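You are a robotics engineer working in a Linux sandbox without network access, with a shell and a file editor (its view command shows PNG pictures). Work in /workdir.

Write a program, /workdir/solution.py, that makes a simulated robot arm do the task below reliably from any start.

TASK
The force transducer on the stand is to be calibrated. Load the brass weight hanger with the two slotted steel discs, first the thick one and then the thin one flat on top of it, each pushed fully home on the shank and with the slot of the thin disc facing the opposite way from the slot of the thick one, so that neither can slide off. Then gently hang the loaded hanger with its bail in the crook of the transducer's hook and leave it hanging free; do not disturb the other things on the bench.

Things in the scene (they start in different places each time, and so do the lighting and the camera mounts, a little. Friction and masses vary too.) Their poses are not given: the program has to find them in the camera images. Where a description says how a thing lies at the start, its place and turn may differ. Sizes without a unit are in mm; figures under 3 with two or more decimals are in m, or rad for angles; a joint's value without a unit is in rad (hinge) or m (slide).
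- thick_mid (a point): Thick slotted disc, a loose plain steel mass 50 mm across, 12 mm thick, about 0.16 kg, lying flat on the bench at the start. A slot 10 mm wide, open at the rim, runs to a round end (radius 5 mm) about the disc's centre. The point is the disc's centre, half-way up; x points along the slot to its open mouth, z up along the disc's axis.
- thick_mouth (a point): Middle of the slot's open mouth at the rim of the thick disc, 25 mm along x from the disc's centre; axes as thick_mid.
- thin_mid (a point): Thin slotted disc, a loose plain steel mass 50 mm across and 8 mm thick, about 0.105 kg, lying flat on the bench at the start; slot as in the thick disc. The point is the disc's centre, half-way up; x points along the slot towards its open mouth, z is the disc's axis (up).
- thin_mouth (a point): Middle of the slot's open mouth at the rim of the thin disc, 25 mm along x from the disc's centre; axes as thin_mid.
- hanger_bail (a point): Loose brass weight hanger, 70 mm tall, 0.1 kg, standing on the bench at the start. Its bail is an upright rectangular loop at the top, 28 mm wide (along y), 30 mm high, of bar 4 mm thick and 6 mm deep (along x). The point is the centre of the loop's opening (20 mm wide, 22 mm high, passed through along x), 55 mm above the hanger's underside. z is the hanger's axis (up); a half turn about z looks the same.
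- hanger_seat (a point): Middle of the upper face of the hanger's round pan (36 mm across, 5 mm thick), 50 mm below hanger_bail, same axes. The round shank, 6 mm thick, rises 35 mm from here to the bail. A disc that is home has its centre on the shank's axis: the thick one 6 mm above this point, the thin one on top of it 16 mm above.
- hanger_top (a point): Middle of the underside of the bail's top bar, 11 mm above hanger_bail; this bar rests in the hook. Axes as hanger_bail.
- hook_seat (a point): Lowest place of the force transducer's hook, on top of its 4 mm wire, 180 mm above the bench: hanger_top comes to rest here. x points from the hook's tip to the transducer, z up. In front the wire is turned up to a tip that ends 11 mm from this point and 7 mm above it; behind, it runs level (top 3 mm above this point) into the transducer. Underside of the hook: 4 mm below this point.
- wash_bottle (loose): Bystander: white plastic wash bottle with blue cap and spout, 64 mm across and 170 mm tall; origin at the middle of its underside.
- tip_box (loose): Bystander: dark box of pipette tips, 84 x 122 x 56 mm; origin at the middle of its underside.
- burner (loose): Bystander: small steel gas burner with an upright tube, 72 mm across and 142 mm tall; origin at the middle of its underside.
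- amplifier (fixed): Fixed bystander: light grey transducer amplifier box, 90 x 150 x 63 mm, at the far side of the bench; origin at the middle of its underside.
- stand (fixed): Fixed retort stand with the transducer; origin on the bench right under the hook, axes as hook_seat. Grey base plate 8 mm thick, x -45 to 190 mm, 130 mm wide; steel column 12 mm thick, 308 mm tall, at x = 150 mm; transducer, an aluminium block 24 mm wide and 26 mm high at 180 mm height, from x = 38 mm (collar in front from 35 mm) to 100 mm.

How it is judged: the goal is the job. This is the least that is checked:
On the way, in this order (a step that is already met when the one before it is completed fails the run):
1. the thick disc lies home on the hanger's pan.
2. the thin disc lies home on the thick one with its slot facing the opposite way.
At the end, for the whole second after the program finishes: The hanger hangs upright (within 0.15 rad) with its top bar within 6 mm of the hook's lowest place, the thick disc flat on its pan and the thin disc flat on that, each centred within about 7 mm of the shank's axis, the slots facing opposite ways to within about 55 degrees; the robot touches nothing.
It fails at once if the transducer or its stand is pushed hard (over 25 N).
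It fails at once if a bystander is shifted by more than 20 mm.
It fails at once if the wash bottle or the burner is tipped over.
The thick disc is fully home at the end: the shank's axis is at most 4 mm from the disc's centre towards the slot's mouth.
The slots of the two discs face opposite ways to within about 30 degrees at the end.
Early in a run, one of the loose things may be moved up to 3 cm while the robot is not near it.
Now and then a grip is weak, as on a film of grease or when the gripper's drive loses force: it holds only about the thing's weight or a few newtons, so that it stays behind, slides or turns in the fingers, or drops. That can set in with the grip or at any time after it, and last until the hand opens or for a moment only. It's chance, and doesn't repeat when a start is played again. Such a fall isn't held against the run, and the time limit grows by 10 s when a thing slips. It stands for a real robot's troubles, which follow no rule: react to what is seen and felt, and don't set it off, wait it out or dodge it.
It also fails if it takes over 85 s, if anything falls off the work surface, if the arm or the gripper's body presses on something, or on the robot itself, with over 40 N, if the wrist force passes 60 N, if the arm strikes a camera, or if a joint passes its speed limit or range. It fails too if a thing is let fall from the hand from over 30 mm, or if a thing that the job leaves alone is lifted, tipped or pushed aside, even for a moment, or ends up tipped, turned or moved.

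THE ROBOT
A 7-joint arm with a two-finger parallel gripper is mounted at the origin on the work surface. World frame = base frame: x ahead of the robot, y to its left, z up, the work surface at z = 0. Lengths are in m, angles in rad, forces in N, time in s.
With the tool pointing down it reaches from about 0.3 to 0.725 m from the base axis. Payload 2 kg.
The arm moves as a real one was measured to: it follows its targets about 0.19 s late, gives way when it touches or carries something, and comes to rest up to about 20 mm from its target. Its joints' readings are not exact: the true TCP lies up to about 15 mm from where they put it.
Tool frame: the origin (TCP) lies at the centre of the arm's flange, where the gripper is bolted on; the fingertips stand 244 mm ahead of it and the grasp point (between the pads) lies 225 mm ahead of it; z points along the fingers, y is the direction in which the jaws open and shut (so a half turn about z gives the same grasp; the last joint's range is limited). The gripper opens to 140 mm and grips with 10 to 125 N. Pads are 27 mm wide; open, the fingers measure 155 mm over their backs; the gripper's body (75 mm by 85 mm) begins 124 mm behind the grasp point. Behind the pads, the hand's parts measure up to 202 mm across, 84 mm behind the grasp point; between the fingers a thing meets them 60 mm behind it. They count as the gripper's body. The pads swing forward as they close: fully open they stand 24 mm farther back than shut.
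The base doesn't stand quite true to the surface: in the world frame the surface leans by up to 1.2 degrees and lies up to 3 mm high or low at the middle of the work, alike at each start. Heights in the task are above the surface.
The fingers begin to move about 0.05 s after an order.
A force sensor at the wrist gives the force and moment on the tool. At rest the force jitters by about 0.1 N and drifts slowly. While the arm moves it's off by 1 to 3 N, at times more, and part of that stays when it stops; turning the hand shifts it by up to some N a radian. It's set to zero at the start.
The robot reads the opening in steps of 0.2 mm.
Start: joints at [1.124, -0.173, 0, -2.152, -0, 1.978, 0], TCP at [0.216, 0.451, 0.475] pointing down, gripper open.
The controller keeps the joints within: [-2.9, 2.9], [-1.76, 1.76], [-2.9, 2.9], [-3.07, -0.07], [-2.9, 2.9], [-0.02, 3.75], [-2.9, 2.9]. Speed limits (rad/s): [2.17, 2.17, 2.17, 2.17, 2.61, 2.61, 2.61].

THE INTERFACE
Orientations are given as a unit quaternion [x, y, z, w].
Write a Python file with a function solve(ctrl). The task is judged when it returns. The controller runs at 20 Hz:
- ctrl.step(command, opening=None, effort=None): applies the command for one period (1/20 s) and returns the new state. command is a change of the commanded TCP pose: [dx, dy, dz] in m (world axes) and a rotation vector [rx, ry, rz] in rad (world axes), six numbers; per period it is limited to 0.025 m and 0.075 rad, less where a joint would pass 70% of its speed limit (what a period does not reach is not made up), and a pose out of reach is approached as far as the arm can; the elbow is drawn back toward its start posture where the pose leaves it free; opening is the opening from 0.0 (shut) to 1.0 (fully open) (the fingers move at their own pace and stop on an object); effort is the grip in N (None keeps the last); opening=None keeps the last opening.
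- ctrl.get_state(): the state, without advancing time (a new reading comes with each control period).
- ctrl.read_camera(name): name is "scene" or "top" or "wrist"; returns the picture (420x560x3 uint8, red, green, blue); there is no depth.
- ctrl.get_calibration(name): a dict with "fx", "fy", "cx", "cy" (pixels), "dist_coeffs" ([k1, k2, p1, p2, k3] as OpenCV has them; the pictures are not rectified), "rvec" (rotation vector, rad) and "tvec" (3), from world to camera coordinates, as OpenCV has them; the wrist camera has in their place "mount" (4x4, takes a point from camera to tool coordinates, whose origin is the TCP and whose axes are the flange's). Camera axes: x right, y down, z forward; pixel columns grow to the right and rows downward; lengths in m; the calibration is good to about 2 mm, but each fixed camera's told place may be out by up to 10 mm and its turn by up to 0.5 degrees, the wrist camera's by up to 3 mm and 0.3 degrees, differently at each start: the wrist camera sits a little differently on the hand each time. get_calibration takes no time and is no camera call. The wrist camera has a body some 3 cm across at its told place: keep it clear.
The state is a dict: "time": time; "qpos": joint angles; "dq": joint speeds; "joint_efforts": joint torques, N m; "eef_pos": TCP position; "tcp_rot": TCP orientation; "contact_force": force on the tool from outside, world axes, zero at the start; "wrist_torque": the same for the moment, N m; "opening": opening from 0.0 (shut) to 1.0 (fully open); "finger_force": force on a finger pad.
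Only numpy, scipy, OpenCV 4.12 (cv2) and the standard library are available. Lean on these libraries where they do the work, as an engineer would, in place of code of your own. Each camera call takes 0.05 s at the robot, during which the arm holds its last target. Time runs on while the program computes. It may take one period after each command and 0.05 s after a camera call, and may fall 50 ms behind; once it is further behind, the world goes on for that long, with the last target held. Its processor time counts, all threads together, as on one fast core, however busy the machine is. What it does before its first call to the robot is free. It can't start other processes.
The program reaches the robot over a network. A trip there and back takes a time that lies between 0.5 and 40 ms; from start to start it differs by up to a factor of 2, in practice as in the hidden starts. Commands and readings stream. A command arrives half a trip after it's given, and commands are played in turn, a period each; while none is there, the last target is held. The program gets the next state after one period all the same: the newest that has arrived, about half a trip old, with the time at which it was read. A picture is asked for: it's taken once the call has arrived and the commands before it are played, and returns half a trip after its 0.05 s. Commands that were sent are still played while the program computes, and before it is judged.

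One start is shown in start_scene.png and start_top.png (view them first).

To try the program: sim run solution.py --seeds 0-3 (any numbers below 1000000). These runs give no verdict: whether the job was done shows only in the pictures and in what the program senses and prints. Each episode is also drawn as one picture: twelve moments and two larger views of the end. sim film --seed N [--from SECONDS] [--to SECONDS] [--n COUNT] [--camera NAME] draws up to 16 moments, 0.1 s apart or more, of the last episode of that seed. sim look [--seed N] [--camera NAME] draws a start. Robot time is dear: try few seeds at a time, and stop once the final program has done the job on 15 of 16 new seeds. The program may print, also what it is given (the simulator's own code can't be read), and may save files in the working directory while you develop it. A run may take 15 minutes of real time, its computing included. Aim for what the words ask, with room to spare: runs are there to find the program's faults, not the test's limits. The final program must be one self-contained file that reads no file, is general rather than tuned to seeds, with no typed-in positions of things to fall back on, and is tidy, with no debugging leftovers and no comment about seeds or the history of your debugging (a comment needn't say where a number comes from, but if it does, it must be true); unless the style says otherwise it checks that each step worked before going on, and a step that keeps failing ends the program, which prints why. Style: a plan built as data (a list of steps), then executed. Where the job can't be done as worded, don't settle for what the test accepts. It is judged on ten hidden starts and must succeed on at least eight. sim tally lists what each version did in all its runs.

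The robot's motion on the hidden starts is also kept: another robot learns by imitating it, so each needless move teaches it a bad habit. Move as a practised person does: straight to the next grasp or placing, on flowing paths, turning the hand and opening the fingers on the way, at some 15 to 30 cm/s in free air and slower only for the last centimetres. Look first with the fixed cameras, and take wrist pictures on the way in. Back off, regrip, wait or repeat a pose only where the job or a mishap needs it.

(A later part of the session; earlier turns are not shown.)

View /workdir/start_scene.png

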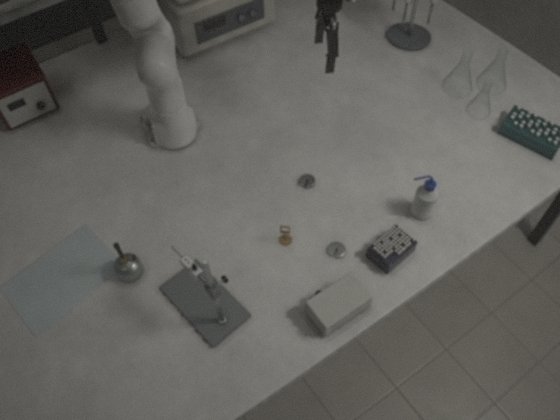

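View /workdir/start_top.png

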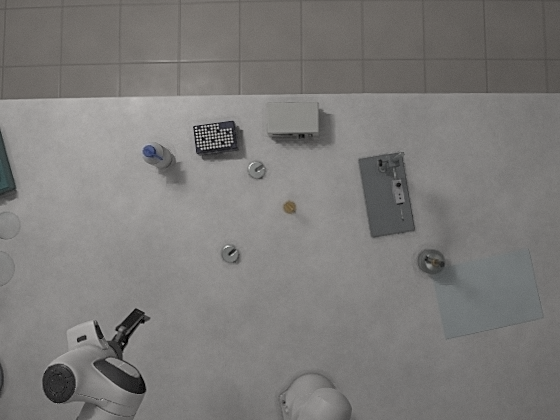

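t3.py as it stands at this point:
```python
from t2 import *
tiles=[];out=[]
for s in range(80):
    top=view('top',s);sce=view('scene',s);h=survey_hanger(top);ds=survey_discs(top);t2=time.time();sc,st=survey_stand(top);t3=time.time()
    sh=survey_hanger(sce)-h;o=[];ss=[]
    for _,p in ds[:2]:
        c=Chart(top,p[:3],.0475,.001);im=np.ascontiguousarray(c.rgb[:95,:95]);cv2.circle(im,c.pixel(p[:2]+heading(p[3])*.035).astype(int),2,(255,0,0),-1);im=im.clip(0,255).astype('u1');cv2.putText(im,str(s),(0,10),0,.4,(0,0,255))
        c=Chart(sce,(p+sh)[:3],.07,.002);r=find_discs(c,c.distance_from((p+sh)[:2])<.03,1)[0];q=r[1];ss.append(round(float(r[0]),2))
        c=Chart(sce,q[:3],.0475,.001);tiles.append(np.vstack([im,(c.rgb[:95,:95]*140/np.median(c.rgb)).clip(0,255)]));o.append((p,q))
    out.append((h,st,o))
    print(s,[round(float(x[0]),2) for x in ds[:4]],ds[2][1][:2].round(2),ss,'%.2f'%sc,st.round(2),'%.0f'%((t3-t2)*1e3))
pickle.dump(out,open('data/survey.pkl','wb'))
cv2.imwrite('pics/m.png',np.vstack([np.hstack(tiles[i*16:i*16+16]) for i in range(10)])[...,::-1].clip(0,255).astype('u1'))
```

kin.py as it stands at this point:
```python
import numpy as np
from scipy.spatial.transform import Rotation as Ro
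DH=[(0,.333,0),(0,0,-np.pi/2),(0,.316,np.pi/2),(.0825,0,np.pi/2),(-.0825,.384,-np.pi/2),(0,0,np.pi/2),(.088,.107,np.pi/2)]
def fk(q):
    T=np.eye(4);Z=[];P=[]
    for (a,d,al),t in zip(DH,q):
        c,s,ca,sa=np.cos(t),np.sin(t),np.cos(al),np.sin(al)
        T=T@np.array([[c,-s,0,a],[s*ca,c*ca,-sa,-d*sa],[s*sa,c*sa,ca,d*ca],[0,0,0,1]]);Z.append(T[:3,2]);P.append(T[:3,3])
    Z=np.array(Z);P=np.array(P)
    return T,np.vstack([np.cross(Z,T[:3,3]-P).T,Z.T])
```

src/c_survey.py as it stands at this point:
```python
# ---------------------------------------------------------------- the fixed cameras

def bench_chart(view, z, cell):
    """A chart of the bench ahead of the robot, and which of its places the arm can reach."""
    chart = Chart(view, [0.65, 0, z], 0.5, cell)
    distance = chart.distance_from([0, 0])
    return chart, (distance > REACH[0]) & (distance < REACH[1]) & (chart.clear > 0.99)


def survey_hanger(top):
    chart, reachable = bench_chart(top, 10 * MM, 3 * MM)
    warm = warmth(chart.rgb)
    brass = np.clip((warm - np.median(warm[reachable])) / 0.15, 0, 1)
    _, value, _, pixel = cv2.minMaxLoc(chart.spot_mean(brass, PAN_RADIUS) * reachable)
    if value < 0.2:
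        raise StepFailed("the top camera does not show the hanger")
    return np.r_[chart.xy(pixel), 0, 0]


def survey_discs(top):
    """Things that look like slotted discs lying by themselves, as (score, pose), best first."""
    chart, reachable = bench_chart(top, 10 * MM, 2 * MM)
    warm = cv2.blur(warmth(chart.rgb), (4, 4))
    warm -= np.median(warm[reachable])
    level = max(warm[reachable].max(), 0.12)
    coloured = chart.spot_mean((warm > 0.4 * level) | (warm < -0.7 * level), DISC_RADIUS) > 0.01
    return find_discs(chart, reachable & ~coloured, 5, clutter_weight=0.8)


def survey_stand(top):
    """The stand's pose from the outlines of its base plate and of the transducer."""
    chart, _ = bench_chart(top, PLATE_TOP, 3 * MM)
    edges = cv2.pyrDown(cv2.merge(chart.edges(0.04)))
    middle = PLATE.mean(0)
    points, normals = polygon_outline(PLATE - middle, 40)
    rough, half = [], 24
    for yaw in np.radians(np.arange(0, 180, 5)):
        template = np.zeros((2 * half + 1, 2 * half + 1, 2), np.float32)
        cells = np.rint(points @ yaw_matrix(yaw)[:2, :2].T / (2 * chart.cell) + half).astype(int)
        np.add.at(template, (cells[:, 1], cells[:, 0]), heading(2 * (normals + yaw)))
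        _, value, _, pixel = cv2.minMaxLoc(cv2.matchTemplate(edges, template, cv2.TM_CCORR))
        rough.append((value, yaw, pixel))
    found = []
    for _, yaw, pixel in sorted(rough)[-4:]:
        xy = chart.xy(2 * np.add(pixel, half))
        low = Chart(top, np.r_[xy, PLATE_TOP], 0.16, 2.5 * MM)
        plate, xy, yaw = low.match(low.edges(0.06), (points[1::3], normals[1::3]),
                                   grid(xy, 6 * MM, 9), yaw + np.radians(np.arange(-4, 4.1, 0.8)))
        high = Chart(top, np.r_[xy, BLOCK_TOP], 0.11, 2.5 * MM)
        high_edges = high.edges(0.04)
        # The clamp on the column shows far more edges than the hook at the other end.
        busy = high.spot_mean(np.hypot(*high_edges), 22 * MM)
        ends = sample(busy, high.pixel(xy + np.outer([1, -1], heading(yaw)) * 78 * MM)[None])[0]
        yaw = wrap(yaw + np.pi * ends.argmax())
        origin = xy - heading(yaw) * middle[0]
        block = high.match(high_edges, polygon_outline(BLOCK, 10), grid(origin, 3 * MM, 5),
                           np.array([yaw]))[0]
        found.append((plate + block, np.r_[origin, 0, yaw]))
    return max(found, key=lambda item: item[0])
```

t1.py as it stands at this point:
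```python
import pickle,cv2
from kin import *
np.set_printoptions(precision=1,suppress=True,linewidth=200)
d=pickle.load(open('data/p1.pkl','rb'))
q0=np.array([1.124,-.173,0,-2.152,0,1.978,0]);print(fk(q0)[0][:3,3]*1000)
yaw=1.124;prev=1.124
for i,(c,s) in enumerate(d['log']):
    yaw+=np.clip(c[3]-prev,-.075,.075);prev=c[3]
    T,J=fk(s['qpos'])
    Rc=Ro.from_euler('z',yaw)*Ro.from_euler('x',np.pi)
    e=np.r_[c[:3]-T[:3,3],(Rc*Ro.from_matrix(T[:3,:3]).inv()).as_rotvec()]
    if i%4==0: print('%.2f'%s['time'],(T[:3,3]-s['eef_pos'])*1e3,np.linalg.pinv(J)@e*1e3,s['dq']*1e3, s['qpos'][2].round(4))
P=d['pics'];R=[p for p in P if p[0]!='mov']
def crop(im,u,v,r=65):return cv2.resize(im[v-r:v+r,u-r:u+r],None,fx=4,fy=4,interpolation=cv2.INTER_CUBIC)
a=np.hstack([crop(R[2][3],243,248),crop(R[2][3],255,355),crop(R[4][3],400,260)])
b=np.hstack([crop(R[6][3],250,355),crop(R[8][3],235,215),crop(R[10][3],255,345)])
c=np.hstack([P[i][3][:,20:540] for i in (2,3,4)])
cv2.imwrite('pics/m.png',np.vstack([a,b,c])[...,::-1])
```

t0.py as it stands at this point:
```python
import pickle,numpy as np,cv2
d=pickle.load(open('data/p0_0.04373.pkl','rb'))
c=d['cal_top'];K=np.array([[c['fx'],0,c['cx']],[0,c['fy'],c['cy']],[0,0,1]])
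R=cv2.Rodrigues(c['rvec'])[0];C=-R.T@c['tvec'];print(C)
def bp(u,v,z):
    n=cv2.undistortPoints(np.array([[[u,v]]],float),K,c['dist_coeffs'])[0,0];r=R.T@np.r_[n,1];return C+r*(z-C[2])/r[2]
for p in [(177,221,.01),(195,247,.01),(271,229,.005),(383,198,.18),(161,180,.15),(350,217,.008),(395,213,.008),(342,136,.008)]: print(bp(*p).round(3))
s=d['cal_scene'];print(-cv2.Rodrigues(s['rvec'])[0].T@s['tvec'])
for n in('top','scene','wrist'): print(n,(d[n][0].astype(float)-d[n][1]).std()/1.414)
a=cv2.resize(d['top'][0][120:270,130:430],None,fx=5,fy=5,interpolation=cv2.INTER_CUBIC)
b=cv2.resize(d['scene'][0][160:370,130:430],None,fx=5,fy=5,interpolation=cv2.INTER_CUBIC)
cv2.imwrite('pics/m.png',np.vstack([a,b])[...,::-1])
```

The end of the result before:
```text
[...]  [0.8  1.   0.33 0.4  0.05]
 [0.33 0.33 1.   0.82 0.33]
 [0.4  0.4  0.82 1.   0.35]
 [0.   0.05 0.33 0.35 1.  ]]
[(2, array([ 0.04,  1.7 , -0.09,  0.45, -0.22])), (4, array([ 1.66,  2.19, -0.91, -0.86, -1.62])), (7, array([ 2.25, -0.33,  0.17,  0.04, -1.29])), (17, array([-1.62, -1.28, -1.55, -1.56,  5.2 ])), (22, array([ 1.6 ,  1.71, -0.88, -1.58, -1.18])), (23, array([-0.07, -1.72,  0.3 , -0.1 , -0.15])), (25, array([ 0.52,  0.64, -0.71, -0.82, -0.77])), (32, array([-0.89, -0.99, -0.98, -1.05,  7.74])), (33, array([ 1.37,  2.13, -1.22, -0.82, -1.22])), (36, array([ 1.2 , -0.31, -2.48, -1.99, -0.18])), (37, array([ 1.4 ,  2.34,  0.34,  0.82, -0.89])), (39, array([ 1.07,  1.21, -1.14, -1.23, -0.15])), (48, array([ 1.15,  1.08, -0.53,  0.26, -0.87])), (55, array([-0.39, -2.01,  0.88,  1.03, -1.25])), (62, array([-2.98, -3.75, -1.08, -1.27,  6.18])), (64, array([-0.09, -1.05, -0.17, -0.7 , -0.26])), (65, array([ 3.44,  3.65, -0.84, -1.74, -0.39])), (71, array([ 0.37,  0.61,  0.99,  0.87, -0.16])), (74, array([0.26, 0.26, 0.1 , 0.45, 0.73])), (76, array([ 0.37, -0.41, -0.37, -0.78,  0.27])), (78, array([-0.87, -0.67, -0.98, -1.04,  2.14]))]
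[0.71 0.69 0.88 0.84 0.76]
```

```bash
cd /workdir; cat > src/e_arm.py <<'E'
# ---------------------------------------------------------------- the arm

LINKS = [(0, .333, 0), (0, 0, -1), (0, .316, 1), (.0825, 0, 1), (-.0825, .384, -1), (0, 0, 1),
         (.088, .107, 1)]           # modified DH: a, d, alpha in quarter turns
DEAD_BAND = np.array([4, 7, 4, 6, 11, 8, 14]) * 1e-3    # rad by which friction holds a joint back
LAGS = np.array([0.08, 0.13, 0.18, 0.23])   # the hand follows the mean of the targets of these ages
FEEDBACK = 0.13                     # share of the following error that is made up in a period
SPEED, TURN_SPEED = 0.2, 0.85       # a stroke's mean speeds; the peaks are 1.5 times as high


def jacobian(joints):
    frame, axes, origins = np.eye(4), [], []
    for (a, d, sa), angle in zip(LINKS, joints):
        c, s, ca = np.cos(angle), np.sin(angle), 1 - abs(sa)
        frame = frame @ [[c, -s, 0, a], [s * ca, c * ca, -sa, -d * sa],
                         [s * sa, c * sa, ca, d * ca], [0, 0, 0, 1]]
        axes.append(frame[:3, 2])
        origins.append(frame[:3, 3])
    return np.vstack([np.cross(axes, origins[-1] - np.array(origins)).T, np.transpose(axes)])


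def pointing_down(yaw):
    return yaw_matrix(yaw) * [1, -1, -1]


def stroke_time(change, speed=SPEED):
    distance, turn = np.linalg.norm(change[:3]), abs(change[3])
    return max(distance / speed, 2.2 * distance ** 0.5, turn / TURN_SPEED, 0.9 * turn ** 0.5, 0.15)


class Arm:
    """Moves the fingertips along a sum of smooth, overlapping strokes, with position feedback."""

    def __init__(self, ctrl):
        self.ctrl = ctrl
        self.read(ctrl.get_state())
        self.goal = np.r_[self.tip, np.arctan2(self.axes[1, 0], self.axes[0, 0])]
        self.sent = self.goal.copy()
        self.history = [(self.time, self.sent)]
        self.strokes = []               # (start, duration, change) on the clock below
        self.clock = 0.0
        self.slack = np.zeros(7)        # where each joint's target stands in its dead band
        self.opening, self.effort = None, None

    def read(self, state):
        self.state, self.time = state, state["time"]
        self.axes = Rotation.from_quat(state["tcp_rot"]).as_matrix()
        self.tip = state["eef_pos"] + TOOL_LENGTH * self.axes[:, 2]
        self.force = np.asarray(state["contact_force"])
        self.width = state["opening"] * STROKE

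    @property
    def pose(self):
        yaw = np.arctan2(self.axes[1, 0], self.axes[0, 0])
        return np.r_[self.tip, self.sent[3] + wrap(yaw - self.sent[3])]

    @property
    def time_left(self):
        return max([start + duration - self.clock for start, duration, _ in self.strokes] + [0])

    def set_fingers(self, width, effort=None):
        self.opening, self.effort = width / STROKE, effort

    def shift(self, change, duration=None, delay=0.0):
        """Add a stroke to the motion under way."""
        change = np.array(change, float)
        self.strokes.append((self.clock + max(delay, 0), duration or stroke_time(change), change))
        self.goal = self.goal + change

    def aim(self, pose, duration=None, delay=0.0):
        self.shift(pose - self.goal, duration, delay)

    def halt(self, pose):
        """Drop the motion under way and take back the lead of the target over the hand."""
        self.strokes, self.goal = [], pose.copy()
        self.history = [(self.time, pose.copy())]

    def target(self, ahead=0.0):
        pose = self.goal.copy()
        for start, duration, change in self.strokes:
            u = min(max((self.clock + ahead - start) / duration, 0), 1)
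            pose -= change * (1 - u * u * (3 - 2 * u))
        return pose

    def tick(self, advance=PERIOD):
        """Run one control period."""
        self.clock += advance
        self.strokes = [s for s in self.strokes if s[0] + s[1] > self.clock]
        step = self.target() - self.sent
        step /= max(1, np.linalg.norm(step[:3]) / 0.021, abs(step[3]) / 0.068)
        self.sent = self.sent + step

        times, poses = zip(*self.history)
        due = np.array([np.interp(self.time - LAGS, times, p).mean() for p in np.transpose(poses)])
        error = np.r_[due[:3] + [0, 0, TOOL_LENGTH] - self.state["eef_pos"],
                      Rotation.from_matrix(pointing_down(due[3]) @ self.axes.T).as_rotvec()]
        command = np.r_[step[:3], 0, 0, step[3]] + FEEDBACK * error

        # A joint that is to change direction is hurried through its dead band.
        J = jacobian(self.state["qpos"])
        slack = np.clip(self.slack + 3 * np.linalg.pinv(J) @ command, -DEAD_BAND, DEAD_BAND)
        change = np.clip(slack - self.slack, -DEAD_BAND / 2, DEAD_BAND / 2)
        self.slack += change
        self.read(self.ctrl.step(command + J @ change, self.opening, self.effort))
        self.history = self.history[-14:] + [(self.time, self.sent)]

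    def run(self, seconds):
        for _ in range(int(np.ceil(seconds / PERIOD - 1e-6))):
            self.tick()

    def run_until(self, time_left=0.0):
        while self.time_left > time_left + 1e-6:
            self.tick()

    def settle(self, tolerance, patience=0.8):
        """Finish the motion and wait for the hand to come within a distance of its goal."""
        self.run_until()
        deadline = self.time + patience
        while np.linalg.norm(self.tip - self.goal[:3]) > tolerance and self.time < deadline:
            self.tick()

    def picture(self, name):
        """A camera's picture and the states just before and after it."""
        before = self.state
        image = self.ctrl.read_camera(name)
        self.read(self.ctrl.get_state())
        self.history.append((self.time, self.sent))
        return image, before, self.state


E
python3 - <<'E'
p='/workdir/src/c_survey.py';s=open(p).read()
s=s.replace("    edges = cv2.pyrDown(cv2.merge(chart.edges(0.04)))\n","    near = chart.distance_from([0, 0]) < REACH[1] + 0.15\n    edges = cv2.pyrDown(cv2.merge(chart.edges(0.04)) * near[..., None])\n")
s=s.replace("plate, xy, yaw = low.match(low.edges(0.06), (","low_edges = [cv2.GaussianBlur(part, (0, 0), 0.8) for part in low.edges(0.04)]\n        plate, xy, yaw = low.match(low_edges, (").replace("[-4:]:","[-5:]:")
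open(p,'w').write(s)
E
python3 t3.py | awk '{print $1,$(NF-6),$(NF-5),$(NF-4),$(NF-3),$(NF-1)}' | tr '\n' '|'
cat src/a_head.py src/b_vision.py src/c_survey.py src/e_arm.py - > probe2.py <<'E'
import pickle
def solve(ctrl):
    cal={n:ctrl.get_calibration(n) for n in('top','scene','wrist')};L=Lens(cal['top'])
    arm=Arm(ctrl);pics=[];log=[]
    tick=arm.tick
    def t(*a): tick(*a);log.append((arm.time,arm.sent.copy(),arm.pose,arm.state))
    arm.tick=t
    def pic(n,tag): r=arm.picture(n);pics.append((n,tag,*r));return r[0]
    im=np.mean([pic('top','') for _ in range(2)],0);pic('scene','');pic('wrist','start')
    R=cv2.Rodrigues(cal['top']['rvec'])[0];top=View(L.undistort(im),L.K,R.T,-R.T@cal['top']['tvec'])
    h=survey_hanger(top);ds=[p for _,p in survey_discs(top)[:2]];st=survey_stand(top)[1]
    arm.read(ctrl.get_state());arm.set_fingers(.07)
    def go(p,tag,every=.3,settle=True):
        arm.aim(np.array(p))
        while arm.time_left>every: arm.run(every);pic('wrist',tag)
        arm.run_until();t0=arm.time
        if settle: arm.settle(.0007);print(tag,'%.2f'%(arm.time-t0),((arm.pose-arm.goal)*1e3).round(1),(arm.axes[:2,2]*1e3).round(1))
        pic('wrist',tag+'!')
    for i,p in enumerate(ds):
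        y=.5+wrap(p[3]-.5,np.pi)
        go([*p[:2],.12,y],'d%d'%i,settle=False);go([*p[:2],.05 if p[1]<.28 else .1,y],'d%d'%i)
        arm.aim(np.r_[p[:2],.12,y]);arm.run(.2)
    arm.set_fingers(.05)
    go([*h[:2],.11,y],'h');arm.set_fingers(.028)
    arm.shift([0,0,.11,0]);arm.run(.5)
    go([*(st[:2]-heading(st[3])*.03),.22,st[3]],'s')
    pickle.dump(dict(cal=cal,pics=pics,log=log,h=h,ds=ds,st=st),open('data/p2_%.5f.pkl'%cal['top']['tvec'][0],'wb'));print(cal['top']['tvec'][0])
E
sim run probe2.py --seeds 1-3
```

```text
0 1.07 [ 0.6 -0.2 0.09]|1 1.19 [ 0.66 -0.14 -0.01]|2 1.01 [ 0.67 -0.19 0.28]|3 1.03 [ 0.56 -0.13 0.01]|4 1.16 [ 0.56 -0.19 0.12]|5 1.30 [ 0.65 -0.15 -0.13]|6 1.20 [ 0.53 -0.22 -0.31]|7 1.15 [ 0.55 -0.14 0.34]|8 1.34 [ 0.49 -0.18 -0.24]|9 [ 0.65 -0.13 0. ]|10 1.33 [ 0.65 -0.22 -0.35]|11 1.07 [ 0.55 -0.34 -0.19]|12 [ 0.6 -0.13 0. ]|13 1.10 [ 0.67 -0.19 0.07]|14 1.44 [ 0.68 -0.17 -0.03]|15 0.39 [ 0.61 -0.35 -0.07]|16 1.20 [ 0.49 -0.08 0.21]|17 1.05 [ 0.69 -0.18 -0.07]|18 1.48 [ 0.58 -0.2 0.09]|19 1.30 [ 0.59 -0.25 -0.07]|20 1.11 [ 0.53 -0.2 0.05]|21 1.11 [ 0.63 -0.19 -0.07]|22 [ 0.54 -0.21 0. ]|23 [ 0.59 -0.11 0. ]|24 1.19 [ 0.52 -0.22 -0.46]|25 1.23 [ 0.66 -0.3 -0.16]|26 [ 0.6 -0.27 0. ]|27 1.18 [ 0.61 -0.32 -0.09]|28 1.18 [ 0.57 -0.24 -0.17]|29 1.04 [ 0.61 -0.24 0.13]|30 1.13 [ 0.57 -0.21 -0.05]|31 0.91 [ 0.51 -0.21 -0.29]|32 1.28 [ 0.57 -0.11 0.02]|33 0.98 [ 0.52 -0.34 -0.17]|34 [ 0.58 -0.26 0. ]|35 0.87 [ 0.52 -0.24 -0.37]|36 1.31 [ 0.7 -0.15 0.06]|37 1.00 [ 0.54 -0.15 0.14]|38 1.06 [ 0.55 -0.25 -0.22]|39 1.47 [ 0.5 -0.24 -0.22]|40 1.14 [ 0.6 -0.25 -0.22]|41 1.28 [ 0.56 -0.09 0.22]|42 1.10 [ 0.68 -0.21 0.09]|43 1.32 [ 0.5 -0.2 -0.04]|44 1.13 [ 0.62 -0.22 0.19]|45 1.04 [ 0.69 -0.17 0.14]|46 [ 0.53 -0.26 0. ]|47 1.25 [ 0.57 -0.12 0.16]|48 1.02 [ 0.56 -0.35 0.03]|49 0.83 [ 0.67 -0.11 -0.23]|50 1.05 [ 0.66 -0.25 0.16]|51 1.20 [ 0.58 -0.24 -0.12]|52 1.26 [ 0.49 -0.2 0.01]|53 1.37 [ 0.71 -0.18 0.32]|54 1.41 [ 0.57 -0.11 0.34]|55 1.33 [ 0.69 -0.16 0.01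]|56 1.32 [ 0.62 -0.15 -0.06]|57 1.37 [ 0.67 -0.24 -0.37]|58 0.75 [ 0.61 -0.27 0.04]|59 0.99 [ 0.58 -0.22 -0.33]|60 1.41 [ 0.55 -0.27 -0.17]|61 1.09 [ 0.52 -0.19 -0.26]|62 1.39 [ 0.61 -0.12 0.09]|63 1.09 [ 0.51 -0.28 -0.22]|64 1.14 [ 0.61 -0.12 -0.04]|65 1.05 [ 0.6 -0.13 0.09]|66 1.23 [ 0.58 -0.31 -0.21]|67 1.26 [ 0.53 -0.14 -0.29]|68 0.58 [ 0.53 -0.26 -0.22]|69 [ 0.52 -0.26 0. ]|70 [ 0.66 -0.18 0. ]|71 1.20 [ 0.52 -0.26 -0.02]|72 1.10 [ 0.62 -0.32 -0.03]|73 1.21 [ 0.67 -0.17 0.22]|74 1.00 [ 0.64 -0.17 -0.23]|75 1.30 [ 0.57 -0.21 -0.02]|76 1.44 [ 0.68 -0.13 -0.14]|77 1.07 [ 0.53 -0.26 0.01]|78 1.23 [ 0.63 -0.22 0.29]|79 1.08 [ 0.64 -0.19 0.19]|seed 1: ran (14.55 s, 0.18 s of it while the program computed)
  peaks (forces smoothed over 0.04 s; joint_speed as a share of its limit): {'wrist_N': 2.46, 'joint_speed': 0.44}
  printed:
    d0 0.80 [ 6.5  1.1  0.8 -1.8] [5.1 5.4]
    d1 0.80 [ 0.6 10.9 -0.1 13.9] [ 7.2 15.8]
    h 0.80 [-6.1 -0.2  0.1  8.1] [15.7  4.4]
    s 0.85 [ 5.  -1.5  3.3  5.5] [0.3 7.2]
    0.07068077794460831
seed 2: ran (14.67 s, 0.18 s of it while the program computed)
  peaks (forces smoothed over 0.04 s; joint_speed as a share of its limit): {'wrist_N': 2.5, 'joint_speed': 0.54}
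  printed:
    d0 0.80 [ 2.5 -0.2 -5.7  5.6] [ 0.4 -2.6]
    d1 0.80 [ 7.5 10.6 -3.8  9.5] [9.4 5.3]
    h 0.80 [ 8.6  5.7  0.8 15.3] [3.2 4.7]
    s 0.85 [ 4.3 -3.4  3.4  8. ] [-2.6  0.5]
    0.029514255565536964
seed 3: ran (13.17 s, 0.19 s of it while the program computed)
  peaks (forces smoothed over 0.04 s; joint_speed as a share of its limit): {'wrist_N': 2.87, 'joint_speed': 0.28}
  printed:
    d0 0.80 [ 3.1  9.5  0.2 10.6] [10.7 16.5]
    d1 0.80 [ 7.8 11.8  0.7  7.8] [19.3  9.2]
    h 0.85 [-3.1  4.  -1.3 18.3] [6.6 2.4]
    s 0.85 [  1.9  -3.8   0.1 -19.9] [ 6.9 -5.2]
    0.04615574445692766
seed 1 drawn, picture: /workdir/pics/film_6_1.png
seed 2 drawn, picture: /workdir/pics/film_6_2.png
seed 3 drawn, picture: /workdir/pics/film_6_3.png
3 run
```

```bash
cd /workdir; cat > t5.py <<'E'
import pickle,glob
from kin import *
exec(open('src/a_head.py').read()+open('src/e_arm.py').read())
np.set_printoptions(precision=1,suppress=True,linewidth=200)
q0=np.array([1.124,-.173,0,-2.152,0,1.978,0])
def cmds_p2(d):
    out=[]
    class C:
        def get_state(s): return cur[0]
        def step(s,c,*a): out.append(c);return nxt[0]
    cur=[d['pics'][0][3]];nxt=[None];arm=Arm(C());pics=list(d['pics'])
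    for t,sent,pose,st in d['log']:
        while pics and pics[0][4]['time']<t-1e-6:
            arm.read(pics.pop(0)[4]);arm.history.append((arm.time,arm.sent))
        arm.goal=sent;nxt[0]=st;arm.tick()
    return out,[l[3] for l in d['log']]
runs=[cmds_p2(pickle.load(open(f,'rb'))) for f in sorted(glob.glob('data/p2_*'))]
d=pickle.load(open('data/p1.pkl','rb'));c=np.diff([np.r_[0.216,0.451,0.475,1.124]]+[l[0] for l in d['log']],axis=0)
runs.append(([np.r_[x[:3],0,0,x[3]] for x in c],[l[1] for l in d['log']]))
D=[]
for cs,ss in runs:
    T=fk(q0)[0];p=T[:3,3].copy();R=Ro.from_matrix(T[:3,:3]);E=[]
    for c,s in zip(cs,ss):
        p+=c[:3]/max(1,np.linalg.norm(c[:3])/.025);R=Ro.from_rotvec(c[3:]/max(1,np.linalg.norm(c[3:])/.075))*R
        T,J=fk(s['qpos']);Ji=np.linalg.pinv(J)
        E.append([Ji@np.r_[p-T[:3,3],(R*Ro.from_matrix(T[:3,:3]).inv()).as_rotvec()],s['dq'],s['qpos'],Ji@c,s['joint_efforts']])
    D.append((np.array([s['time'] for s in ss]),np.array(E)))
pickle.dump((runs,D),open('data/dyn.pkl','wb'))
t,E=D[2]
im=np.full((1400,1500,3),255,'u1')
for j in range(7):
    y0=100+200*j
    for g in(-20,0,20):cv2.line(im,(0,y0+g*2),(1500,y0+g*2),(200,200,200))
    for k,sc,col in((0,2000,(0,0,255)),(1,300,(255,0,0))):
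        cv2.polylines(im,[np.c_[t*100,y0-E[:,k,j]*sc].astype('i4')],False,col,1,cv2.LINE_AA)
cv2.imwrite('pics/m.png',im)
for t,E in D:
  print('gap',np.median(np.diff(t)[np.diff(t)>.06]))
  for j in range(7):
    v=E[:,1,j];a=np.gradient(v,t);ok=(abs(v)>.015)&(np.gradient(t)<.055)&(np.roll(np.gradient(t),1)<.055)
    A=np.c_[a,v,np.sign(v),np.ones(len(v)),t-7,E[:,3,j]/.05][ok];x=np.linalg.lstsq(A,E[ok,0,j])[0];print(j+1,ok.sum(),x*1e3,'%.1f'%((A@x-E[ok,0,j]).std()*1e3))
E
python3 t5.py
```

View /workdir/pics/m.png

```text
gap 0.14170000000000016
1 90 [  4.5 188.   -3.3   3.3  -0.   89.5] 6.0
2 111 [ 11.9 170.1  18.   -7.1   0.7 119.1] 8.7
3 75 [  5.6 126.    0.1  -3.9  -0.2 115.3] 3.5
4 99 [  0.6 207.4  22.8  -5.4  -0.5 118. ] 15.2
5 73 [ -3.8 -12.8  19.    2.3  -0.6 186.1] 4.8
6 87 [  6.8 130.1  26.2 -11.    1.  108.3] 11.1
7 47 [  2.8 172.9  24.2  -0.4   0.8  84.5] 5.4
gap 0.1333000000000002
1 88 [  8.7 147.   -2.3   2.3   0.6  73.9] 4.0
2 83 [  3.4 129.2  11.8  -9.9   0.9 130.5] 8.3
3 92 [  5.6 106.7   1.6  -3.7   0.1  98.1] 3.7
4 90 [ -2.9  78.4  15.2   3.9  -1.1 177.5] 7.9
5 44 [  1.5  51.4  19.3  -0.6  -1.3 111.2] 3.3
6 89 [  9.8 138.3  17.1  -8.8   0.2  90.4] 5.6
7 60 [ 12.6 159.5  17.7   0.2   3.5  36.5] 5.1
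gap 0.1333000000000002
1 95 [  5.2 177.   -2.3   2.3   0.9  70.4] 4.5
2 125 [  8.3 162.2  16.1 -10.7   1.2 108.9] 8.9
3 84 [  7.7 113.1   3.3  -3.6  -1.1  93. ] 2.9
4 99 [  2.3 149.3  18.    2.8  -1.5 129.5] 14.0
5 42 [  2.1 114.3  19.5   4.9   0.3  78.3] 2.9
6 89 [  2.  112.   24.1 -11.5   0.4 120.2] 7.8
7 84 [  6.8 158.2  22.1  -3.    1.   70.1] 5.3
gap 0.1333000000000002
1 210 [ -0.8  48.2  -1.    1.   -0.1 144.8] 1.2
2 122 [ 15.  147.9  14.2 -15.9   1.3 109.6] 6.1
3 190 [  2.   77.    4.   -6.8  -0.1 106.2] 2.4
4 102 [ -4.9 157.1   8.2   4.6   0.8 157.3] 11.5
5 3 [13.   0.4  0.2  5.9 -2.5  1.3] 0.0
6 140 [ 11.8 138.4  25.   -8.5  -0.5  65.6] 3.9
7 76 [  7.3 177.   21.2   2.1  -0.4  47.8] 8.9
```

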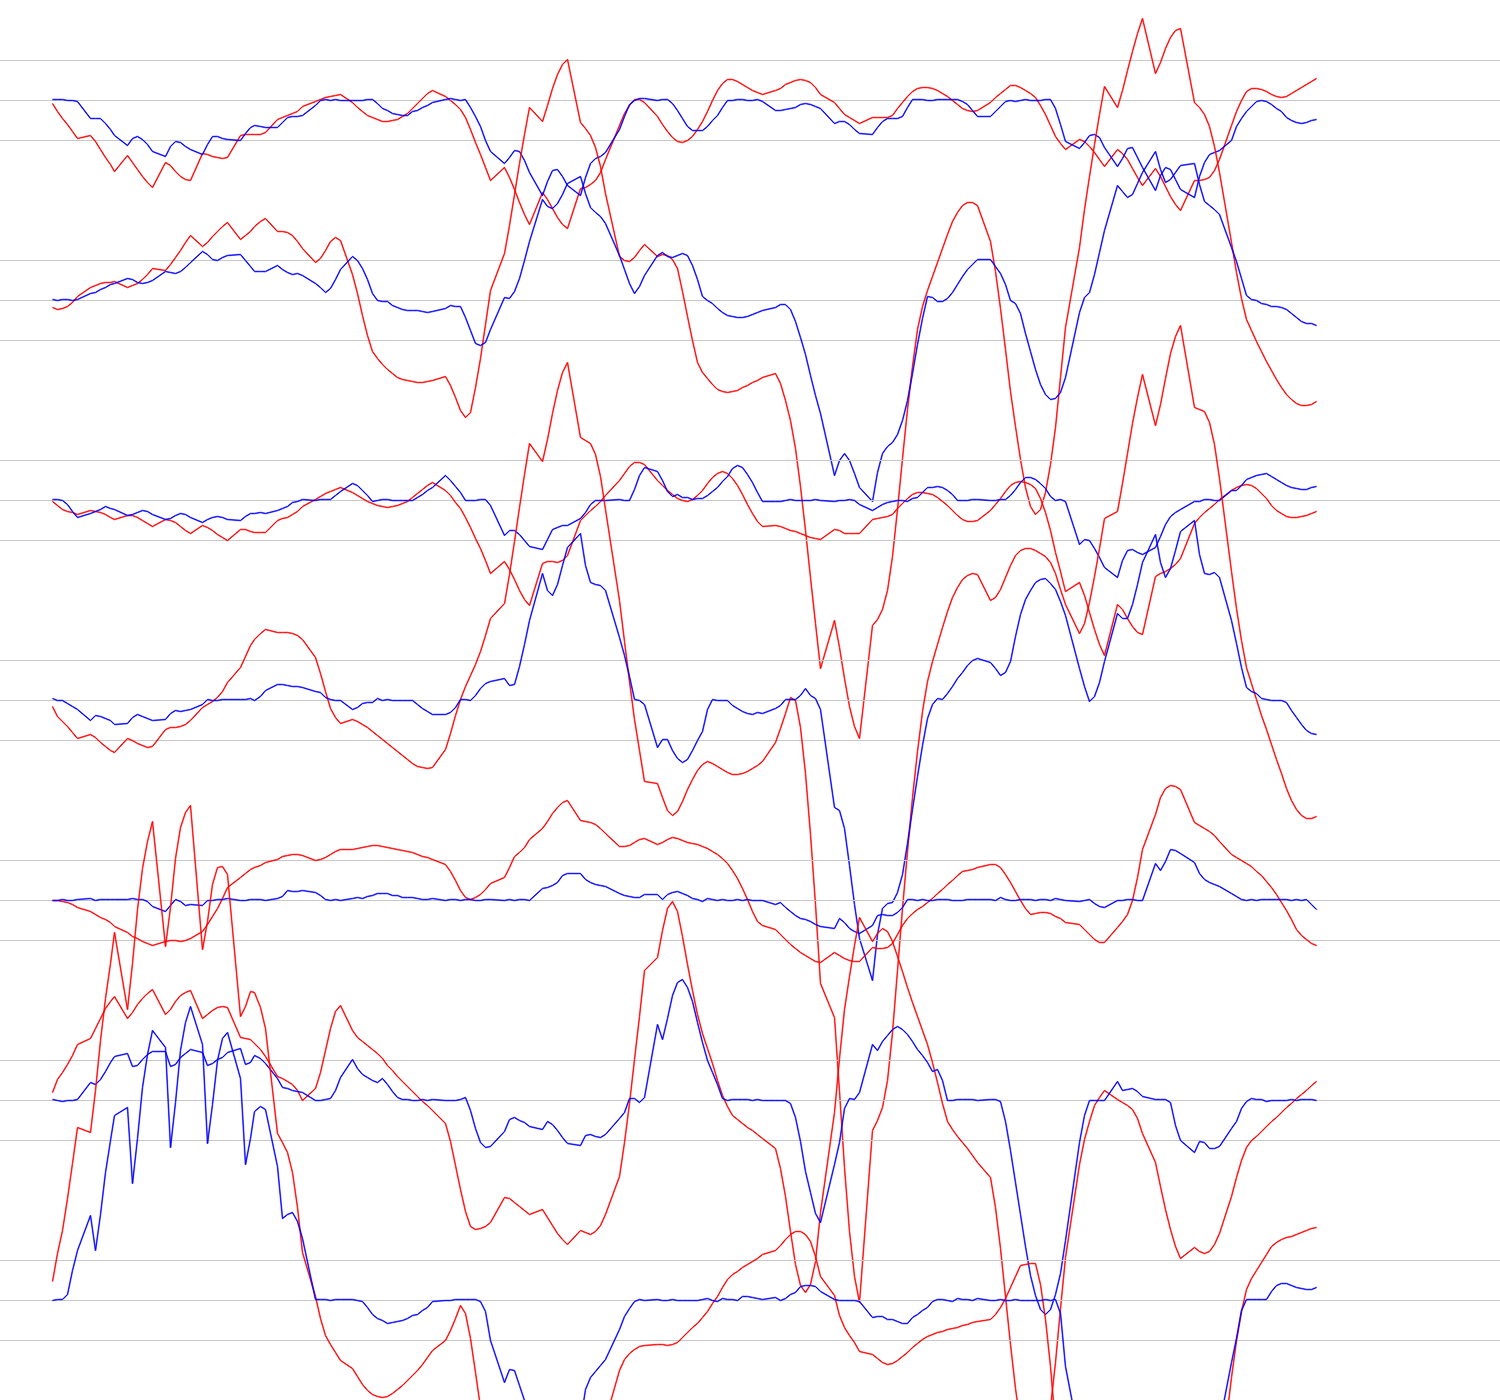

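```bash
cd /workdir; cat > t6.py <<'E'
import pickle
from kin import *
np.set_printoptions(precision=1,suppress=True,linewidth=200)
runs,_=pickle.load(open('data/dyn.pkl','rb'))
q0=np.array([1.124,-.173,0,-2.152,0,1.978,0]);dt=1/120
def ik(q,c,k=.033):
    T,J=fk(q);p=T[:3,3]+c[:3]/max(1,np.linalg.norm(c[:3])/.025);R=Ro.from_rotvec(c[3:]/max(1,np.linalg.norm(c[3:])/.075)).as_matrix()@T[:3,:3]
    q=q-k*(np.eye(7)-np.linalg.pinv(J)@J)[:,2]*q[2]
    for _ in range(2):
        T,J=fk(q);q=q+np.linalg.pinv(J)@np.r_[p-T[:3,3],Ro.from_matrix(R@T[:3,:3].T).as_rotvec()]
    return q
if __name__=='__main__':
 for k in (.025,.033):
  data=[]
  for cs,ss in runs:
    q=q0;ts=[0];qs=[q0]
    for c,s in zip(cs,ss):
        ts+=[s['time']-.0499,s['time']];qs.append(q);q=ik(q,c,k);qs.append(q)
    g=np.arange(-.3,ts[-1]+.02,dt);t=np.array([s['time'] for s in ss])
    data.append((np.array([np.interp(g,ts[1:],x[1:]) for x in np.array(qs).T]).T,np.rint((t+.3)/dt).astype(int),np.array([s['qpos'] for s in ss])))
  def cost(P):
    dl,a,b,f,c=P;tot=0;n=0;i0=np.floor(dl/dt).astype(int);fr=dl/dt-i0;jj=np.arange(7)
    for QC,idx,Q in data:
        q=np.tile(Q[0],(len(a),1));v=q*0;m=dict(zip(idx,Q))
        for i in range(36,len(QC)):
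            qc=QC[i-i0,jj]*(1-fr)+QC[i-i0-1,jj]*fr
            x=a*v/dt+qc-q-c;v=np.sign(x)*np.maximum(abs(x)-f,0)/(a/dt+b+dt);q=q+v*dt
            if i in m: tot=tot+(q-m[i])**2;n+=1
    return np.sqrt(tot/n)
  mu=np.tile(np.array([.1,.006,.15,.015,0])[:,None],(1,7));sd=np.tile(np.array([.03,.005,.04,.008,.006])[:,None],(1,7));rng=np.random.default_rng(0)
  for it in range(25):
    P=mu[:,None]+sd[:,None]*rng.normal(size=(5,200,7));P[:4]=abs(P[:4]);P[0]=P[0].clip(0,.25);C=cost(P);o=np.argsort(C,0)[:25]
    El=np.take_along_axis(P,o[None],1);sd=np.sqrt(((El-mu[:,None])**2).mean(1));mu=El.mean(1)
  print(k);print(mu*1e3,C.min(0)*1e3);np.save('data/dyn_%g.npy'%k,mu)
E
python3 t6.py
```

```text
0.025
[[115.7 146.4   0.  120.9   0.   98.1  87.2]
 [ 14.6   4.4   5.5   3.4   0.    8.9   2.2]
 [ 94.7 149.  120.1 185.3 273.1 115.9 139.8]
 [  7.9  10.    5.1  14.5  18.6  25.1  20.5]
 [ 30.4  -7.1 -28.9   4.6   4.6 -13.5  -1.3]] [17.2 10.1 17.2 11.1  6.9  8.3  8. ]
0.033
[[113.  150.4  77.3 122.5  76.9 100.5  88.6]
 [ 12.9   4.5   9.1   3.2   1.2   8.6   3.2]
 [ 68.1 143.9  80.3 183.6 153.  114.2 137.2]
 [ 10.3  10.1   8.5  14.5  16.8  25.1  21.3]
 [  3.9  -7.6  -1.8   4.5   0.6 -13.3   1.2]] [ 8.5 10.1  8.  11.1  4.3  8.2  5.7]
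```

```bash
cd /workdir; which gcc cc clang; cat > t7.py <<'E'
from t6 import *
import cv2
np.set_printoptions(precision=2)
rows=[]
for cs,ss in runs:
    q=q0;ts=[];qs=[]
    for c,s in zip(cs,ss):
        ts+=[s['time']-.0499,s['time']];qs.append(q);q=ik(q,c,.035);qs.append(q)
    rows.append((np.array(ts),np.array(qs),ss))
for dl in (0.02,.05,.08,.11):
  E=[];V=[];U=[];JJ=[];Q=[];Ac=[]
  for ts,qs,ss in rows:
    t=np.array([s['time'] for s in ss]);v=np.array([s['dq'] for s in ss]);Ac+=list(np.gradient(v,t,axis=0))
    for s in ss:
        E.append([np.interp(s['time']-dl,ts,x) for x in qs.T]-s['qpos']);V.append(s['dq']);U.append(s['joint_efforts']);JJ.append(fk(s['qpos'])[1]);Q.append(s['qpos'])
  E,V,U,JJ,Q,Ac=map(np.array,(E,V,U,JJ,Q,Ac))
  f=lambda X,sl:np.einsum('nai,naj,nj->ni',JJ[:,sl],JJ[:,sl],X)
  print(dl)
  for j in range(7):
    ok=abs(V[:,j])>.02
    A=np.c_[-f(E,slice(0,3))[:,j],-f(E,slice(3,6))[:,j],V[:,j],f(V,slice(0,3))[:,j],f(V,slice(3,6))[:,j],Ac[:,j],np.sign(V[:,j])*1e-3,np.ones(len(V))*1e-3,JJ[:,2,j]*1e-3][ok]
    x=np.linalg.lstsq(A,E[ok,j])[0];print(j+1,x,'%.1f'%((A@x-E[ok,j]).std()*1e3))
ts,qs,ss=rows[3];t=np.array([s['time'] for s in ss]);n=len(t)
im=np.full((1400,1700,3),255,'u1')
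for j in range(7):
    y0=100+200*j
    for g in(-20,0,20):cv2.line(im,(0,y0+g*2),(1700,y0+g*2),(200,200,200))
    for y,col in(((E-.14*V)[-n:,j]*2000,(0,0,255)),(V[-n:,j].clip(-.3,.3)*300,(255,0,0))):
        cv2.polylines(im,[np.c_[t*72,y0-y].astype('i4')],False,col,1,cv2.LINE_AA)
cv2.imwrite('pics/m.png',im)
E
python3 t7.py
```

View /workdir/pics/m.png

```text
0.02
1 [-1.37 -0.07  0.28 -0.52 -0.02  0.01  4.17 -4.17  0.  ] 7.8
2 [-0.33 -0.08  0.28 -0.41 -0.01  0.03 18.24  7.58 27.57] 11.9
3 [ -0.8    0.07   0.18  -0.22   0.01   0.01  10.48   3.38 107.5 ] 6.5
4 [  1.     0.41   0.3   -0.37   0.08   0.03  19.83 -32.89  89.85] 13.4
5 [    3.16     0.11     0.14     0.22     0.01     0.01    21.17     0.09 -2450.94] 4.1
6 [ 10.97  -0.21   0.16   1.61  -0.04   0.01  21.79 -76.06 809.87] 4.7
7 [ 0.   -0.45  0.18  0.   -0.07  0.01 14.75 -2.67  0.  ] 13.4
0.05
1 [-1.23 -0.08  0.26 -0.48 -0.01  0.01  4.1  -4.1   0.  ] 7.5
2 [ 0.06 -0.12  0.25 -0.31  0.    0.02 19.24 -6.04  6.15] 9.6
3 [ -0.68   0.08   0.15  -0.17   0.01   0.01  10.43   3.61 116.83] 6.4
4 [  1.5    0.4    0.27  -0.25   0.06   0.02  20.29 -28.82  82.98] 11.3
5 [    3.97     0.13     0.12     0.37     0.01     0.01    21.12     0.47 -3095.3 ] 3.8
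6 [ 10.82  -0.19   0.14   1.3   -0.03   0.01  20.96 -80.06 848.47] 3.6
7 [ 0.   -0.24  0.15 -0.   -0.02  0.01 19.44 -1.82  0.  ] 11.4
0.08
1 [-0.52 -0.08  0.23 -0.35 -0.01  0.01  4.22 -4.22  0.  ] 7.1
2 [ 0.44 -0.18  0.21 -0.22 -0.01  0.02 19.24 -9.98  1.38] 7.0
3 [ -0.19   0.12   0.13  -0.1    0.01   0.01  10.11   3.25 123.66] 6.2
4 [  2.32   0.35   0.24  -0.14   0.05   0.02  21.18 -23.34  74.37] 8.4
5 [    4.43     0.15     0.09     0.42     0.01     0.      20.71     0.7  -3841.92] 3.5
6 [ 11.75  -0.08   0.12   1.16  -0.01   0.    21.53 -64.5  674.73] 2.6
7 [ 0.    0.44  0.12  0.    0.08  0.01 32.89  0.13  0.  ] 7.3
0.11
1 [-0.08 -0.07  0.21 -0.3  -0.01  0.01  4.15 -4.15  0.  ] 7.0
2 [ 0.25 -0.24  0.18 -0.21 -0.02  0.01 17.63 -9.74  0.55] 6.1
3 [ -0.02   0.14   0.11  -0.07   0.01   0.01   9.08   3.87 128.46] 6.1
4 [  2.65   0.33   0.21  -0.13   0.06   0.01  20.97 -20.89  70.04] 7.5
5 [    6.07     0.15     0.07     0.53     0.01    -0.      20.13     0.77 -4837.28] 3.5
6 [ 13.53   0.06   0.09   1.14   0.01   0.    22.53 -58.9  619.07] 2.0
7 [ 0.    1.05  0.1   0.    0.13  0.   44.12  2.11  0.  ] 4.8
which: no gcc in (/usr/local/sbin:/usr/local/bin:/usr/sbin:/usr/bin:/sbin:/bin)
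which: no cc in (/usr/local/sbin:/usr/local/bin:/usr/sbin:/usr/bin:/sbin:/bin)
which: no clang in (/usr/local/sbin:/usr/local/bin:/usr/sbin:/usr/bin:/sbin:/bin)
```

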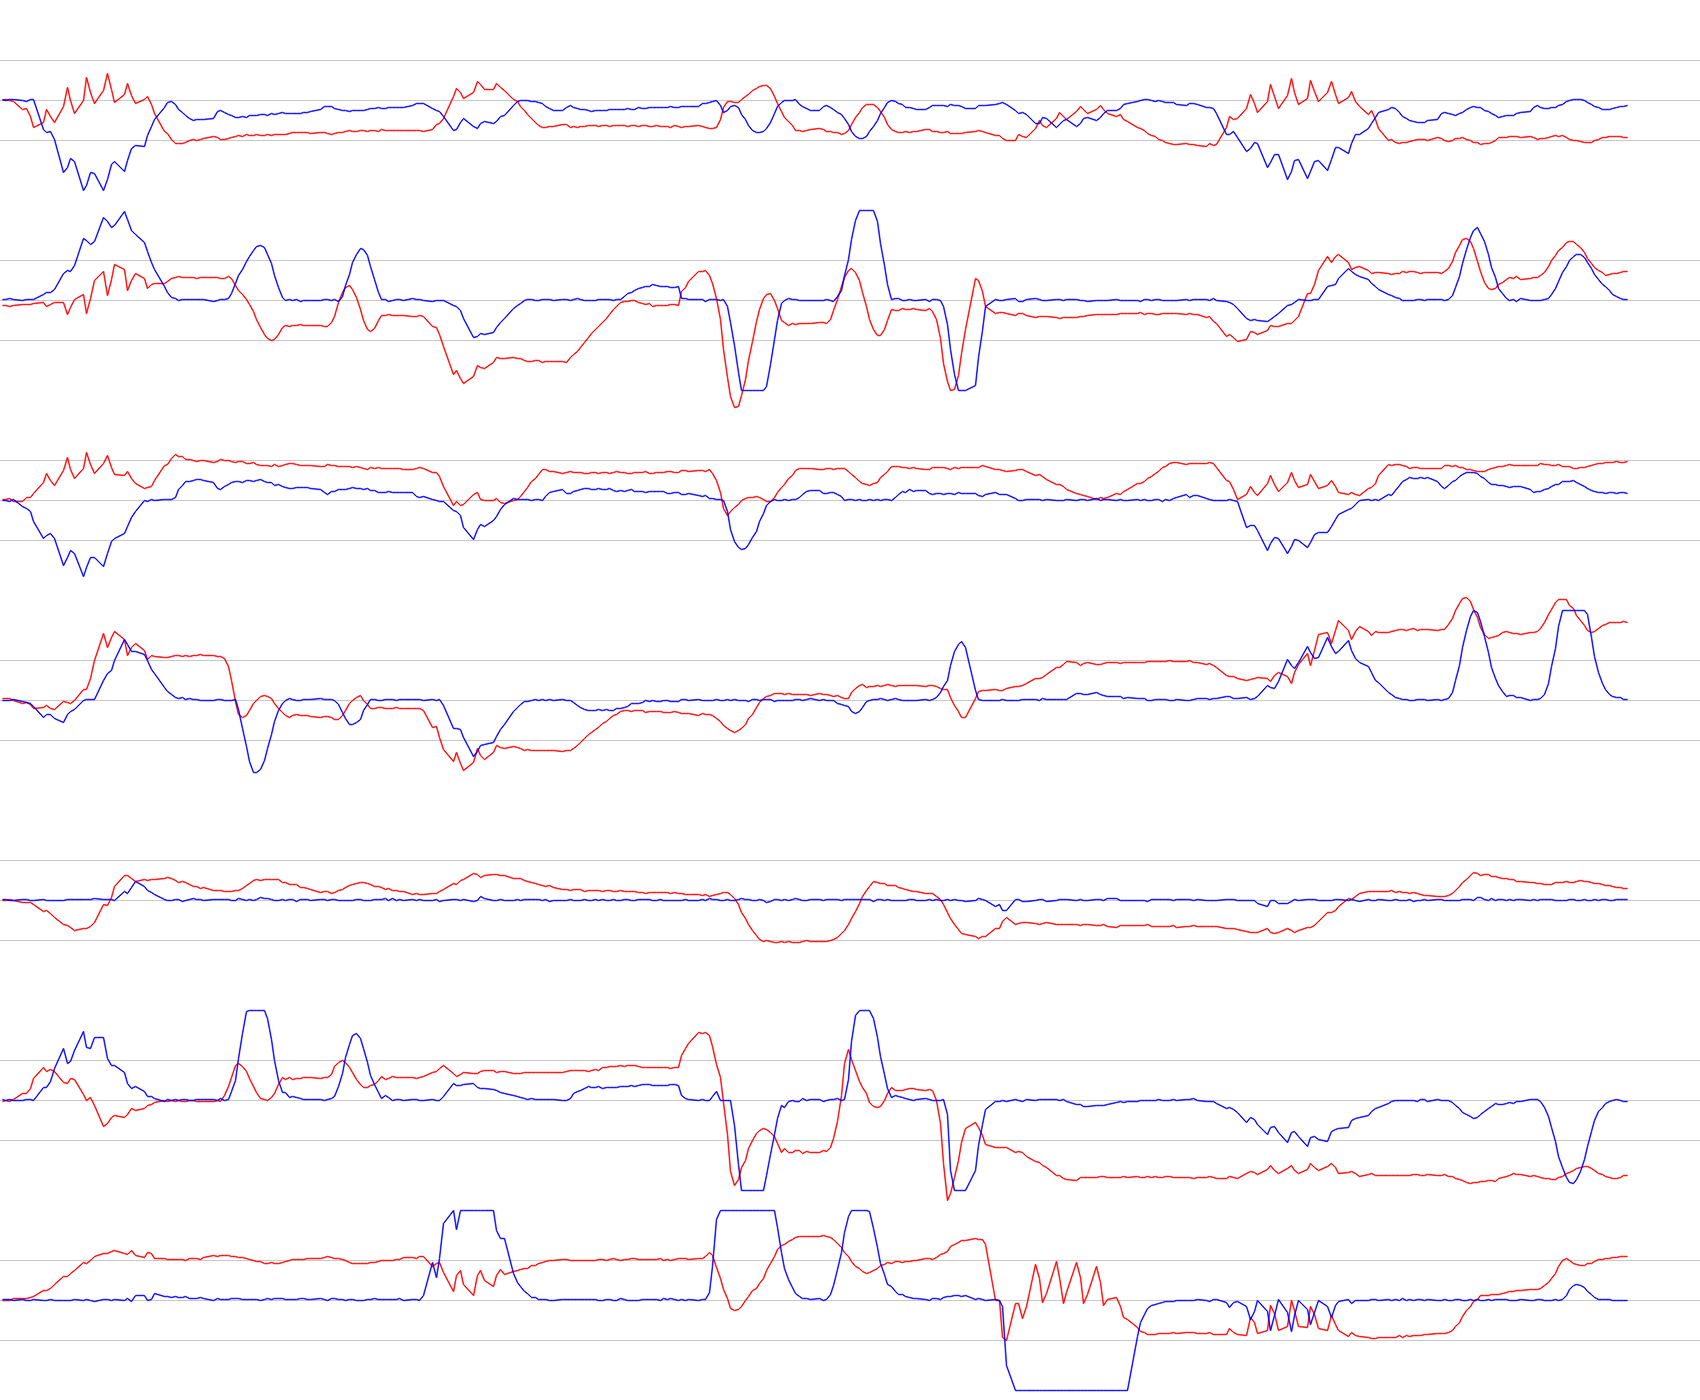

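```bash
cd /workdir; cat > t8.py <<'E'
from t6 import *
from scipy.optimize import least_squares
def mass(q):
    T=np.eye(4);Z=[];P=[]
    for (a,d,al),t in zip(DH,q):
        c,s,ca,sa=np.cos(t),np.sin(t),np.cos(al),np.sin(al)
        T=T@np.array([[c,-s,0,a],[s*ca,c*ca,-sa,-d*sa],[s*sa,c*sa,ca,d*ca],[0,0,0,1]]);Z.append(T[:3,2]);P.append(T[:3,3])
    Z=np.array(Z);P=np.array(P);M=np.zeros((7,7))
    for m,p,n in((3.5,P[2],3),(3.6,P[3],4),(3,P[4],5),(.8,P[6],7),(1.4,P[6]+.08*Z[6],7)):
        J=np.cross(Z,p-P).T;J[:,n:]=0;M+=m*J.T@J
    return M
# Kq7 Dq7 F7 arm7 kx kr dx dr delay | bias7 payload
x0=np.r_[np.log([40,30,50,25,35,25,10, 4,6,5,5,3,2,1, .8,1,.8,1,.8,.5,.4, .3,.3,.3,.3,.1,.1,.05, 400,15,37,2,.08]),np.zeros(8)]
def mats(X,J,M):
    p=np.exp(X[:,:33]);A=J[:3].T@J[:3];B=J[3:].T@J[3:];I=np.eye(7);g=lambda i:p[:,i,None,None]
    K=p[:,:7,None]*I+g(28)*A+g(29)*B;D=p[:,7:14,None]*I+g(30)*A+g(31)*B;M=M+p[:,21:28,None]*I
    return K,M/dt,M/dt+D+K*dt,p[:,14:21],X[:,33:40]+X[:,40:]*J[2]*3
def adv(q,v,qc,m):
    K,M,H,F,b=m;r=(M@v[...,None]+K@(qc-q)[...,None])[...,0]+b;v=v.copy()
    for _ in range(5):
        for j in range(7):
            x=r[:,j]-(H[:,j]*v).sum(1)+H[:,j,j]*v[:,j];v[:,j]=(x-x.clip(-F[:,j],F[:,j]))/H[:,j,j]
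    return q+v*dt,v
if __name__=='__main__':
  data=[]
  for cs,ss in runs:
    q=q0;ts=[];qs=[]
    for c,s in zip(cs,ss):
        ts+=[s['time']-.0499,s['time']];qs.append(q);q=ik(q,c,.032);qs.append(q)
    data.append((ts,np.array(qs).T,[(s['time'],s['qpos'],fk(s['qpos'])[1],mass(s['qpos'])) for s in ss]))
  def res(X):
    out=[];dl=np.exp(X[:,32])
    for ts,qs,S in data:
        t=S[0][0];q=np.tile(S[0][1],(len(X),1));v=q*0
        for T,Q,J,M in S:
            m=mats(X,J,M)
            while t<T-1e-3:
                t+=dt;q,v=adv(q,v,np.array([np.interp(t-dl,ts,x) for x in qs]).T,m)
            out.append((q-Q)@J.T*[1e3,1e3,1e3,250,250,100])
    return np.hstack(out+[(X-x0)*3])
  def jac(x):
    R=res(np.vstack([x,x+np.eye(len(x))*.01]));return (R[1:]-R[0]).T/.01
  r=least_squares(lambda x:res(x[None])[0],x0,jac,max_nfev=10,loss='soft_l1',verbose=1)
  np.set_printoptions(precision=2);print(np.exp(r.x[:28]).reshape(4,7),np.exp(r.x[28:33]),r.x[33:]);print(r.fun[:-41].reshape(-1,6).std(0));np.save('data/dyn.npy',r.x)
E
time python3 t8.py
```

```text
The maximum number of function evaluations is exceeded.
Function evaluations 10, initial cost 7.7724e+03, final cost 6.6409e+02, first-order optimality 3.14e+02.
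[[32.38 26.   48.77 21.93 34.77 24.75  8.14]
 [ 5.54  5.78  5.79  4.9   2.65  2.21  0.9 ]
 [ 0.83  1.15  0.72  0.89  0.84  0.71  0.48]
 [ 0.23  0.05  0.26  0.06  0.09  0.04  0.06]] [390.57  14.81  34.64   1.88   0.1 ] [ 0.05  0.27 -0.03  0.01  0.12  0.27 -0.05 -0.73]
[0.66 0.67 0.95 0.43 0.25 0.2 ]

real	0m40.397s
user	0m42.806s
sys	0m0.068s
```

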